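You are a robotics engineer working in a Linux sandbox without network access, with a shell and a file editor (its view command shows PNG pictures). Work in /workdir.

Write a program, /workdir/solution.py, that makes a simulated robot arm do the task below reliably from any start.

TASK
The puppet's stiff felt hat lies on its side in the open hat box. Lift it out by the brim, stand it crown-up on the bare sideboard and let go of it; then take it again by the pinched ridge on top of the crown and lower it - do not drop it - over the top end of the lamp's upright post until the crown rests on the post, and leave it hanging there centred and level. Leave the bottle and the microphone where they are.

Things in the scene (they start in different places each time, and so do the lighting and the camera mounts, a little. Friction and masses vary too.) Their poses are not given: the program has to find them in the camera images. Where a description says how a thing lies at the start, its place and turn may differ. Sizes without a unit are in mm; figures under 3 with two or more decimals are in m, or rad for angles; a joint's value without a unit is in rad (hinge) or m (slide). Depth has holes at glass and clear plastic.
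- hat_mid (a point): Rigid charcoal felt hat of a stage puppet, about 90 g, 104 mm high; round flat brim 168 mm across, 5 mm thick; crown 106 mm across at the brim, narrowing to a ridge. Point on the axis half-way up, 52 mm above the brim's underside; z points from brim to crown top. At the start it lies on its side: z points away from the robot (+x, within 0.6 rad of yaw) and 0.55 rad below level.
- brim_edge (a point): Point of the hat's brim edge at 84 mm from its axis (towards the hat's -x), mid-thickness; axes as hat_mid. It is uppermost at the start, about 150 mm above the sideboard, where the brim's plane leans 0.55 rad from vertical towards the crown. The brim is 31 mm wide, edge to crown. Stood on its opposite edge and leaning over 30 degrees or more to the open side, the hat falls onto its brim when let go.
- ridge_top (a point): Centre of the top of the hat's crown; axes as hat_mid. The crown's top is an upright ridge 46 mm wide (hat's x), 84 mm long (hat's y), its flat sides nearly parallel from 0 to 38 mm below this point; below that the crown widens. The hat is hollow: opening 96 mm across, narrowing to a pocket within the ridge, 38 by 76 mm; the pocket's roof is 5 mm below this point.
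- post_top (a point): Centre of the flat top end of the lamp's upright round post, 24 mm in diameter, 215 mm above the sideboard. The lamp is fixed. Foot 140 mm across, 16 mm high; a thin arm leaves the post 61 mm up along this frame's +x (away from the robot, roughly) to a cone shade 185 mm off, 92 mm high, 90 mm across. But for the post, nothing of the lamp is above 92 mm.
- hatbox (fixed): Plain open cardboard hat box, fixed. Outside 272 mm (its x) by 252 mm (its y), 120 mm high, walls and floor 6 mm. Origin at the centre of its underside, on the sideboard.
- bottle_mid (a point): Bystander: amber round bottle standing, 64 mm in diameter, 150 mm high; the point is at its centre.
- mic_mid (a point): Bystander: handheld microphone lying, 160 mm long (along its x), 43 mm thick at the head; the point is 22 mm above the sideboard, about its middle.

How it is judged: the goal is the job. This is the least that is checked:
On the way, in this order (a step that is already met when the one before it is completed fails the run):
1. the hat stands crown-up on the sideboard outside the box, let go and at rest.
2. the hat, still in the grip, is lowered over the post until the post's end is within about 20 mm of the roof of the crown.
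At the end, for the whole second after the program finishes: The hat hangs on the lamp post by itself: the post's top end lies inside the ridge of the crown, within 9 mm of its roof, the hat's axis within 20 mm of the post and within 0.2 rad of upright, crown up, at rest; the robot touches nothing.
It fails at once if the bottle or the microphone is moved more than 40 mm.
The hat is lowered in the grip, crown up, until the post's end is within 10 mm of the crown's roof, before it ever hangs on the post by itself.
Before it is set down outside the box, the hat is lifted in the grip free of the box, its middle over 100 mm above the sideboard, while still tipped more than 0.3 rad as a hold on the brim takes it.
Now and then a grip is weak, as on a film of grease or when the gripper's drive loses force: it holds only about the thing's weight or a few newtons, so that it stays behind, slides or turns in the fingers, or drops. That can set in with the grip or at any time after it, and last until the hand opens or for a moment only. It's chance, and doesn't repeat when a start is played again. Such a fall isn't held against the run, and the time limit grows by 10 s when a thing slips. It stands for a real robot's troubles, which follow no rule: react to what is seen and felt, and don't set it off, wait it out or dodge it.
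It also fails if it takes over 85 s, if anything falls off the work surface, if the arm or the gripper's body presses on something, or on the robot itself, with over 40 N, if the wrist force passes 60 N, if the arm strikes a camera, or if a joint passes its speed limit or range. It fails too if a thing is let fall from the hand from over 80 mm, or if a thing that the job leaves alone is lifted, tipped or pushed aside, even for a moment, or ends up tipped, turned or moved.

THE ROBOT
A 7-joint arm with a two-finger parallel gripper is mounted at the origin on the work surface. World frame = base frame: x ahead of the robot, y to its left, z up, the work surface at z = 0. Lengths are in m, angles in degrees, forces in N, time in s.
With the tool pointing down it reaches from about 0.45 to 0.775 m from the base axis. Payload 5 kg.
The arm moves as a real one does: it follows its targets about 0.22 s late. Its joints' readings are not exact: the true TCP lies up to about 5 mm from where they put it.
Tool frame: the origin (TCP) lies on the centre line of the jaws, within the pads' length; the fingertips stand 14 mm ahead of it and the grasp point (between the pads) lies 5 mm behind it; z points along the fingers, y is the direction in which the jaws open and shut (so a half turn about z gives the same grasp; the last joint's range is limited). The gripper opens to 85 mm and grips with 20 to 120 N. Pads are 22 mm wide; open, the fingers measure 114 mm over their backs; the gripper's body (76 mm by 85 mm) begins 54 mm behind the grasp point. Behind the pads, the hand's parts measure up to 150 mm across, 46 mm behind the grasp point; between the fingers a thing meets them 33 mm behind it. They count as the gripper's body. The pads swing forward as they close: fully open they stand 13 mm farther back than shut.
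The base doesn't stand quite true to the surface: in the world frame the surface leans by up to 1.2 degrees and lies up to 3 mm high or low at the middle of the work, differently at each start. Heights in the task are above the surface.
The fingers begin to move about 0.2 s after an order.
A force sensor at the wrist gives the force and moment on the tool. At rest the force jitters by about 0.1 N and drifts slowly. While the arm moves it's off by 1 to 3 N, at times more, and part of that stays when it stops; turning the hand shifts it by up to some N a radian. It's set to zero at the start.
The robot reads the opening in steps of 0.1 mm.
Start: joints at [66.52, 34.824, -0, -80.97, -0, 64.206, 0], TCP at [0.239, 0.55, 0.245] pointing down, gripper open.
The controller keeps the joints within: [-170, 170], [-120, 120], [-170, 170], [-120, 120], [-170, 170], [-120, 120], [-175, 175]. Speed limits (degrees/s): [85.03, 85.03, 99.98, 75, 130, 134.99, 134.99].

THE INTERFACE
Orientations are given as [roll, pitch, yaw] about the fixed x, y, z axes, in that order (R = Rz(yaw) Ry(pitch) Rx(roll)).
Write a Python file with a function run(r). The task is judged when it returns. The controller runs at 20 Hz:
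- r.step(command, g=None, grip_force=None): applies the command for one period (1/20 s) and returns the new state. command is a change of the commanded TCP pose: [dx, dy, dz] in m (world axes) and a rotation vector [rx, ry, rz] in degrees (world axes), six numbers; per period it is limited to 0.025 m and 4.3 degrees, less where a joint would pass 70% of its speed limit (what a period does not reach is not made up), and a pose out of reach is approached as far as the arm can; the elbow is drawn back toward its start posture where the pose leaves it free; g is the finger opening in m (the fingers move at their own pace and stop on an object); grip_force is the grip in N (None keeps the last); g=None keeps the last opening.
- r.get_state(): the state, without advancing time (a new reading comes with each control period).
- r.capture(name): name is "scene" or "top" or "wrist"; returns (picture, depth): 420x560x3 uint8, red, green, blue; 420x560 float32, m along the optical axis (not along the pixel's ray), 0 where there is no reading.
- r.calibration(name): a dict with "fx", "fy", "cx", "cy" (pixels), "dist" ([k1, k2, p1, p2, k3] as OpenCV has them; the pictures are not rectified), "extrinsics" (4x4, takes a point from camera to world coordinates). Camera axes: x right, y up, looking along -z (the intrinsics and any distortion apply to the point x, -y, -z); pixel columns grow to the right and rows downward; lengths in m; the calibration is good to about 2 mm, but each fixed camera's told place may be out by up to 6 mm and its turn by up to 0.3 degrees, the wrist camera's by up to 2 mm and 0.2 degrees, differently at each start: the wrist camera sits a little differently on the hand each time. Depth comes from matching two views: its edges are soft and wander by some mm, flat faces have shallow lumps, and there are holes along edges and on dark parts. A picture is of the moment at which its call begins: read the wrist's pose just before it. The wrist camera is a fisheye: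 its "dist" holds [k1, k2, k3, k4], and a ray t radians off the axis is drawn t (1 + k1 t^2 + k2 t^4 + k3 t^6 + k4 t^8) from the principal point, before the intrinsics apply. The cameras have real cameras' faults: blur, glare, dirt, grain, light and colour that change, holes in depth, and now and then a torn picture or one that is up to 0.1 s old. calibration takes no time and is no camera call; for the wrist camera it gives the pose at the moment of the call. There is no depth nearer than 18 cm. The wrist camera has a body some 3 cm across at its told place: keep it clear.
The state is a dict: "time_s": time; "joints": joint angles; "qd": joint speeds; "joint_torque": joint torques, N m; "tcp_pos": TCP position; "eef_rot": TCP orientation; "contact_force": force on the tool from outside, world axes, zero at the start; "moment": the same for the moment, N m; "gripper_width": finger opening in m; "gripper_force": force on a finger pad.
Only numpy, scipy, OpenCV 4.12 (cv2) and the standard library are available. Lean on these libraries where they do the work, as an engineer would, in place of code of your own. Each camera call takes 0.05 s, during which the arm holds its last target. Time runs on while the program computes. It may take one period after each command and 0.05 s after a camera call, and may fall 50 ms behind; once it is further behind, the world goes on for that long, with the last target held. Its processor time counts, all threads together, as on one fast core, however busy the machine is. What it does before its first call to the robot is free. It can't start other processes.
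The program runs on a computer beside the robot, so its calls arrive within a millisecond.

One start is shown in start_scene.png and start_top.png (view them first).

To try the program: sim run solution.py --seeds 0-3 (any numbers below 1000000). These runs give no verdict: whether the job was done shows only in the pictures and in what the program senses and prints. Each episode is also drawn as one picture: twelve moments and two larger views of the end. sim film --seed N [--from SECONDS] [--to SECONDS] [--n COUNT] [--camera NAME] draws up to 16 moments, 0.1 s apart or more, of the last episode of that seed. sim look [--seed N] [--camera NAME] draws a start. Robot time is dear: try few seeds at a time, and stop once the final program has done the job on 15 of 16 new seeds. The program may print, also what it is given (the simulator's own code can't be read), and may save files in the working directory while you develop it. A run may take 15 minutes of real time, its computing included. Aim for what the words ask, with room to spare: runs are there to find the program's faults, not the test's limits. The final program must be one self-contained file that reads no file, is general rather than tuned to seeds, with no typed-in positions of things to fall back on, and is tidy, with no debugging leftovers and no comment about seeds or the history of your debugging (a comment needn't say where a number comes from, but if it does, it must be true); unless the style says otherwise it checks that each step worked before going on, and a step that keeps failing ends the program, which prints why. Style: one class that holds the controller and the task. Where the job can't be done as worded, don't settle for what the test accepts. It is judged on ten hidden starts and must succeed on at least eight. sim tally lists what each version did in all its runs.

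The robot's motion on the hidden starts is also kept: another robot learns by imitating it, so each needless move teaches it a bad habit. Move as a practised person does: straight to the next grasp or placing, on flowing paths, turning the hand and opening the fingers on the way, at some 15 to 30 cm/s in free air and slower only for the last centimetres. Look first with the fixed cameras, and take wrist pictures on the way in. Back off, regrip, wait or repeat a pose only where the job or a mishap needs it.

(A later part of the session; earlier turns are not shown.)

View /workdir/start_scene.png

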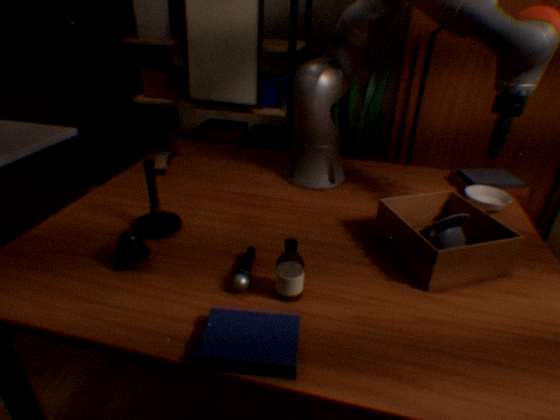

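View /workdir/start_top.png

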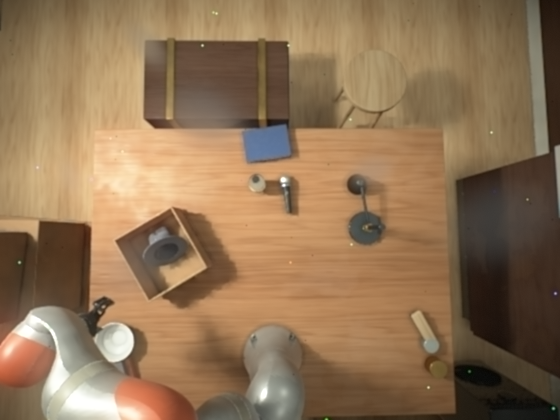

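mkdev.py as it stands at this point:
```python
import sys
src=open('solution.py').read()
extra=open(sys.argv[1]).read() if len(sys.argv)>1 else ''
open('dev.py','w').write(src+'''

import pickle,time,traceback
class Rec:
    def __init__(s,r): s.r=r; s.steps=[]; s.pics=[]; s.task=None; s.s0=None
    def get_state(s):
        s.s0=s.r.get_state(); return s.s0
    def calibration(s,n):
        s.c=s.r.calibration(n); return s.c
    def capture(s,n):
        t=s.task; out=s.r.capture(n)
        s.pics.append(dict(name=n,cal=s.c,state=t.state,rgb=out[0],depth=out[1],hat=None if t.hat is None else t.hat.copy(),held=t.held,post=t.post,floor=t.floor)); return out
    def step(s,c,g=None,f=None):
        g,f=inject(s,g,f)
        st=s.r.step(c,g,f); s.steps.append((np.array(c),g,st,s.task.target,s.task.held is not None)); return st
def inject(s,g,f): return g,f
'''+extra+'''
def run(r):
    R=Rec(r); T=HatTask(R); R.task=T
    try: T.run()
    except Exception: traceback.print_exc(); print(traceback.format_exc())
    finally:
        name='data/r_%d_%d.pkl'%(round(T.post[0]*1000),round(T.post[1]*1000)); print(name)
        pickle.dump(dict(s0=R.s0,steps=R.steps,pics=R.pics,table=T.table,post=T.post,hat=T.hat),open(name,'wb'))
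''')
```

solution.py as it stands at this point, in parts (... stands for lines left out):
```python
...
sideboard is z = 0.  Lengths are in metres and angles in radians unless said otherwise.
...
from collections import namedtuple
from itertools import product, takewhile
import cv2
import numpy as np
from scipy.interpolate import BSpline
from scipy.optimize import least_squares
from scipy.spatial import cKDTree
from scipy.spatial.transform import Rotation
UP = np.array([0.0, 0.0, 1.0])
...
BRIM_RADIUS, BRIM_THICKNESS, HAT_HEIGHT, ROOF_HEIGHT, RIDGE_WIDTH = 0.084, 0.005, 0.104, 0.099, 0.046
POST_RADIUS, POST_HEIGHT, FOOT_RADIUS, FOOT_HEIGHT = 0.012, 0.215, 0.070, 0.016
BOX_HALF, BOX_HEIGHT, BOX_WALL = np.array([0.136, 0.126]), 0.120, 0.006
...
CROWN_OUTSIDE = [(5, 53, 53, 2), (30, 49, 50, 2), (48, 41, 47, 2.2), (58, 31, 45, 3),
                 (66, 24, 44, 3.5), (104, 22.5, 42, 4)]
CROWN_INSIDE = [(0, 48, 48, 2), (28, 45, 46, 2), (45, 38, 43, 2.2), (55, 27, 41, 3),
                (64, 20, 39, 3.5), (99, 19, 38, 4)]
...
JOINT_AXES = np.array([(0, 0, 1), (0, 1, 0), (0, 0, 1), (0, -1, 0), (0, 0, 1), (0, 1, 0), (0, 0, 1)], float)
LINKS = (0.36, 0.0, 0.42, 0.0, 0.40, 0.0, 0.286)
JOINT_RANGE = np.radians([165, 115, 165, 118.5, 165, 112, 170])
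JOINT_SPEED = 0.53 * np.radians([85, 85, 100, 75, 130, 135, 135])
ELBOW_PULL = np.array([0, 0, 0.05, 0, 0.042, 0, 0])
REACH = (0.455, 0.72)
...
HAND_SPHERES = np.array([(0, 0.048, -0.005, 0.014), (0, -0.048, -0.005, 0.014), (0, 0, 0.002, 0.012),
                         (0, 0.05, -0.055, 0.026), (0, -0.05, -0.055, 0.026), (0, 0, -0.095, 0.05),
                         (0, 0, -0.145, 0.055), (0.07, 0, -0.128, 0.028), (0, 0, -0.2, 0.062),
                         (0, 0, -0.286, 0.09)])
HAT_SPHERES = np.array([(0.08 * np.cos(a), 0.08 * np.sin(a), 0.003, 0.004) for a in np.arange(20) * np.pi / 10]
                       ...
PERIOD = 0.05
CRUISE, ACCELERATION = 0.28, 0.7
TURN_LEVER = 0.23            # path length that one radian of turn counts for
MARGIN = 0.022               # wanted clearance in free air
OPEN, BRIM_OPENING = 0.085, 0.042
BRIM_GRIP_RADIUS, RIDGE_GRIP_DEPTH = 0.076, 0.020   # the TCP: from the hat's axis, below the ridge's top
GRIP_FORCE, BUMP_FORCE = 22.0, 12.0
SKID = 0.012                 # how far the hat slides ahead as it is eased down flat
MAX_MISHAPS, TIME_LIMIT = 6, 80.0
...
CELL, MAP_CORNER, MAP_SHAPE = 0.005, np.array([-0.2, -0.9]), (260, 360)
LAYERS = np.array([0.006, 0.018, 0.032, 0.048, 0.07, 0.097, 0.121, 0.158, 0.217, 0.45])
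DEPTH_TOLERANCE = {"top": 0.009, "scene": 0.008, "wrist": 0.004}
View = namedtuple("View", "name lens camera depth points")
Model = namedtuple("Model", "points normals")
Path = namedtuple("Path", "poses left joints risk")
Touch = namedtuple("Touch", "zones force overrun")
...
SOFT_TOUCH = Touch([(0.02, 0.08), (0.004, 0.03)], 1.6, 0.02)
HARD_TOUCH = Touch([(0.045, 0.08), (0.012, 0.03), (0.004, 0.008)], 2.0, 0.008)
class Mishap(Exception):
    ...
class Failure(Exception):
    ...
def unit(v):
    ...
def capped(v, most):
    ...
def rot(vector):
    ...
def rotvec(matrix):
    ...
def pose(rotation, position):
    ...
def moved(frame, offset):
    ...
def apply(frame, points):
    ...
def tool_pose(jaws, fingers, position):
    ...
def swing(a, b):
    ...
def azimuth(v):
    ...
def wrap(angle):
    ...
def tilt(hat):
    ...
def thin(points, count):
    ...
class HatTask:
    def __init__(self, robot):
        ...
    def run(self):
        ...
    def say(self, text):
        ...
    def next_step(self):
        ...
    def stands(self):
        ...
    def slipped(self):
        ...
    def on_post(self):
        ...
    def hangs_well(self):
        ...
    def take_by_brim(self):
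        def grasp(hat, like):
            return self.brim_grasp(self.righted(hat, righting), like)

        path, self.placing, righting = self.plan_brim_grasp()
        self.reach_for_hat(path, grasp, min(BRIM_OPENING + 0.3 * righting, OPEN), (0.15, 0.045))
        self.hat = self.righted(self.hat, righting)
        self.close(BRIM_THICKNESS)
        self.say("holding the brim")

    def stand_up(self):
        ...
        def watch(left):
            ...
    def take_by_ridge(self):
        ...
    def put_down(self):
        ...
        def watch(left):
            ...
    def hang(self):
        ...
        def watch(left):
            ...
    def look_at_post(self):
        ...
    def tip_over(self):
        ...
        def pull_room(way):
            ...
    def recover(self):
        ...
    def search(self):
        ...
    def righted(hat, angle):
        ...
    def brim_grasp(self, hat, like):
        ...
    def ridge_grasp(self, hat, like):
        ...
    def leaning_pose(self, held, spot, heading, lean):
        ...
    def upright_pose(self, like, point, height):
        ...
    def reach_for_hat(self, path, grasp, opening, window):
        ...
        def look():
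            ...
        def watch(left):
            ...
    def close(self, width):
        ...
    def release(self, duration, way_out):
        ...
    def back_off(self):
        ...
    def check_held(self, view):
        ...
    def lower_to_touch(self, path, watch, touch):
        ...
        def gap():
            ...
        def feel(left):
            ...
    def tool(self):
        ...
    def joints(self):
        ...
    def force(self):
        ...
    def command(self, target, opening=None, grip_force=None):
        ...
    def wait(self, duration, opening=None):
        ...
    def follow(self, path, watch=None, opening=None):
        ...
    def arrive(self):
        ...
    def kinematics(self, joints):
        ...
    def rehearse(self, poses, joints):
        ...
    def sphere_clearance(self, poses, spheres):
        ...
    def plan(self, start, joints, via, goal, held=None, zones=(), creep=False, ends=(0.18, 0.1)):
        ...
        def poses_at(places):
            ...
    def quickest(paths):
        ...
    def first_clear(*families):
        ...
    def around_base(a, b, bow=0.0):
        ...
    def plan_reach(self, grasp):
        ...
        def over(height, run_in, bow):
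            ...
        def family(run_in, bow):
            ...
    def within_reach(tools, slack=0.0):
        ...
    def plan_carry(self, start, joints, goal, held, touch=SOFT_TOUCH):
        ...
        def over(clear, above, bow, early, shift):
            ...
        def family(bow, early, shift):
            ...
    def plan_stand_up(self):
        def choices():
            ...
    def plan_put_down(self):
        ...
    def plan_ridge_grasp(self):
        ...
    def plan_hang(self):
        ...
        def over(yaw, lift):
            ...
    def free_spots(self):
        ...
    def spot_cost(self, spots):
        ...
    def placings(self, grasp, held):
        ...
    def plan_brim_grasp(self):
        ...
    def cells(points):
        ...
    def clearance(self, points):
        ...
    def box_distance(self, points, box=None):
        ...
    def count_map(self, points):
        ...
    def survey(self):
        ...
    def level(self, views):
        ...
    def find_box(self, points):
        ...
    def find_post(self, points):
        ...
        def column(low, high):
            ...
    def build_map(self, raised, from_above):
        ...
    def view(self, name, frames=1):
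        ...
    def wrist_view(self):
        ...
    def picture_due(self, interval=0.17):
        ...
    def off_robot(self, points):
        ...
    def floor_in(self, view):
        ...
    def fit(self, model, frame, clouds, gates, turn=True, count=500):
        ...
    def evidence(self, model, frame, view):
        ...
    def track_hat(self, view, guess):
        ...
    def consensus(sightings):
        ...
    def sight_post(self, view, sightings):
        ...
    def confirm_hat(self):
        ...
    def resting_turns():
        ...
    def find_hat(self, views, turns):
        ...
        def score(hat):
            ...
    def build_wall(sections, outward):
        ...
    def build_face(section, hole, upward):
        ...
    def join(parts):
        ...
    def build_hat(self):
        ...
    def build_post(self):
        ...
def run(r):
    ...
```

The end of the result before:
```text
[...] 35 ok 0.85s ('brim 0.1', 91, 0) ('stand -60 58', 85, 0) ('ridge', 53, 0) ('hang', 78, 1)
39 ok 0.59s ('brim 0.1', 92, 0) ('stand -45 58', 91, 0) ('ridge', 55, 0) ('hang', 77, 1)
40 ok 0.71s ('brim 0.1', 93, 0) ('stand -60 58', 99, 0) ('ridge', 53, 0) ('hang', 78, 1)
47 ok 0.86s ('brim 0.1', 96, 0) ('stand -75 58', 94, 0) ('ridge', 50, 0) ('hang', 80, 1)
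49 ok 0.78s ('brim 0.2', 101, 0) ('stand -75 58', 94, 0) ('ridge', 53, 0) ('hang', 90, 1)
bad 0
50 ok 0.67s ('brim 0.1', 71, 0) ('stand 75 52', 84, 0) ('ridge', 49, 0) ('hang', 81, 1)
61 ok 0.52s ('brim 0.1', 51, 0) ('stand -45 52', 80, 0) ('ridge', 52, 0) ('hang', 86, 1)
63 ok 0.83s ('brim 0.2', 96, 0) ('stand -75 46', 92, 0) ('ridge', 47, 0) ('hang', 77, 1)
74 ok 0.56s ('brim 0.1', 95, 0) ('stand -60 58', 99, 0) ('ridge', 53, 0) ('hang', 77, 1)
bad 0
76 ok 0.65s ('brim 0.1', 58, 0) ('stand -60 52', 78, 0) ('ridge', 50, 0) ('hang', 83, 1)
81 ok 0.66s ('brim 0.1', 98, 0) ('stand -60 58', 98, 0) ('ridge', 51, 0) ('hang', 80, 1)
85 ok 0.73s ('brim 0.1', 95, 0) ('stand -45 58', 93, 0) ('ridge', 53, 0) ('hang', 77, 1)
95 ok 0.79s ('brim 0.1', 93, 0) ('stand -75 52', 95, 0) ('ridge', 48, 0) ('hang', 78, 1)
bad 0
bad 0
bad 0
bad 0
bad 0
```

```bash
cd /workdir; sed -i 's/        self.say("holding the brim")/        self.say("holding the brim")/' solution.py; cat > dbg.py <<'E'
_p=HatTask.plan_brim_grasp
def _q(s):
    o=_p(s); print('   plan',o[1][0].round(3),np.degrees(o[1][1:]).round(),'righting',o[2]); return o
HatTask.plan_brim_grasp=_q
_c=HatTask.confirm_hat
def _d(s):
    _c(s); print('   post in hat',(apply(np.linalg.inv(s.hat),s.post)*1e3).round(1),'tilt %.3f'%tilt(s.hat))
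HatTask.confirm_hat=_d
E
python3 mkdev.py dbg.py; sim run dev.py --seeds 0,1,3,4
```

```text
seed 0: ran (20.06 s, 0.71 s of it while the program computed)
  peaks (forces smoothed over 0.04 s; joint_speed as a share of its limit): {'wrist_N': 12.63, 'joint_speed': 0.53}
  printed:
       plan [0.455 0.02 ] [-75.  52.] righting 0.1
    [  4.6 s] holding the brim
    [  9.8 s] let the hat go on the sideboard
    [ 13.0 s] holding the ridge
    [ 17.7 s] let the hat go on the post
       post in hat [-0.8  1.  98.6] tilt 0.012
    [ 18.7 s] done: the hat hangs on the post
    data/r_614_-244.pkl
seed 1: ran (21.6 s, 0.55 s of it while the program computed)
  peaks (forces smoothed over 0.04 s; joint_speed as a share of its limit): {'wrist_N': 7.88, 'joint_speed': 0.54}
  printed:
       plan [0.455 0.02 ] [90. 46.] righting 0.0
    [  6.7 s] holding the brim
    [ 11.6 s] let the hat go on the sideboard
    [ 14.5 s] holding the ridge
    [ 19.2 s] let the hat go on the post
       post in hat [  0.3  -1.1 100. ] tilt 0.008
    [ 20.2 s] done: the hat hangs on the post
    data/r_480_235.pkl
seed 3: ran (21.1 s, 0.5 s of it while the program computed)
  peaks (forces smoothed over 0.04 s; joint_speed as a share of its limit): {'wrist_N': 12.75, 'joint_speed': 0.52}
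  printed:
       plan [0.453 0.04 ] [90. 46.] righting 0.0
    [  6.5 s] holding the brim
    [ 11.1 s] let the hat go on the sideboard
    [ 14.2 s] holding the ridge
    [ 18.8 s] let the hat go on the post
       post in hat [ 0.4 -0.6 98.7] tilt 0.010
    [ 19.8 s] done: the hat hangs on the post
    data/r_512_284.pkl
seed 4: ran (20.23 s, 0.33 s of it while the program computed)
  peaks (forces smoothed over 0.04 s; joint_speed as a share of its limit): {'wrist_N': 13.46, 'joint_speed': 0.61}
  printed:
       plan [ 0.434 -0.137] [-90.  58.] righting 0.0
    [  4.3 s] holding the brim
    [  9.7 s] let the hat go on the sideboard
    [ 13.1 s] holding the ridge
    [ 17.9 s] let the hat go on the post
       post in hat [ 0.4  1.  99.6] tilt 0.012
    [ 18.9 s] done: the hat hangs on the post
    data/r_506_-373.pkl
seed 0 drawn, picture: /workdir/pics/film_14_0.png
seed 1 drawn, picture: /workdir/pics/film_14_1.png
seed 3 drawn, picture: /workdir/pics/film_14_3.png
seed 4 drawn, picture: /workdir/pics/film_14_4.png
4 run
```

```bash
cd /workdir; export OMP_NUM_THREADS=1 OPENBLAS_NUM_THREADS=1; cat > pl.py <<'E'
import pickle,sys,numpy as np,cv2
rows=[]
for f in sys.argv[1:]:
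    o=pickle.load(open(f,'rb')); t=np.array([s[2]['time_s'] for s in o['steps']]); P=np.array([s[2]['tcp_pos'] for s in o['steps']])
    v=np.r_[0,np.linalg.norm(np.diff(P,axis=0),axis=1)/np.diff(t)]; F=np.array([s[2]['contact_force'] for s in o['steps']])
    w=np.array([s[2]['gripper_width'] for s in o['steps']]); gf=np.array([s[2]['gripper_force'] for s in o['steps']])
    im=np.full((300,1600,3),255,np.uint8); k=1580/max(t[-1],21)
    for s in range(int(t[-1])+1): cv2.line(im,(int(s*k),0),(int(s*k),300),(225,225,225)); cv2.putText(im,str(s),(int(s*k),12),0,.35,(0,0,0))
    for y in (0,.1,.2,.3): cv2.line(im,(0,int(280-700*y)),(1600,int(280-700*y)),(225,225,225))
    for y,c in ((v,(255,0,0)),(P[:,2],(0,160,0)),(F[:,2]/100,(0,0,255)),(w,(0,0,0)),(gf/100,(200,0,200))): cv2.polylines(im,[np.c_[t*k,280-700*y].astype(np.int32)],False,c,1,cv2.LINE_AA)
    for p in o['pics']: cv2.circle(im,(int(p['state']['time_s']*k),20),3,(0,140,255),-1)
    rows.append(im)
cv2.imwrite('m.png',np.vstack(rows))
E
python3 pl.py data/r_614_-244.pkl data/r_480_235.pkl data/r_512_284.pkl data/r_506_-373.pkl
```

View /workdir/m.png

View /workdir/pics/film_14_1.png

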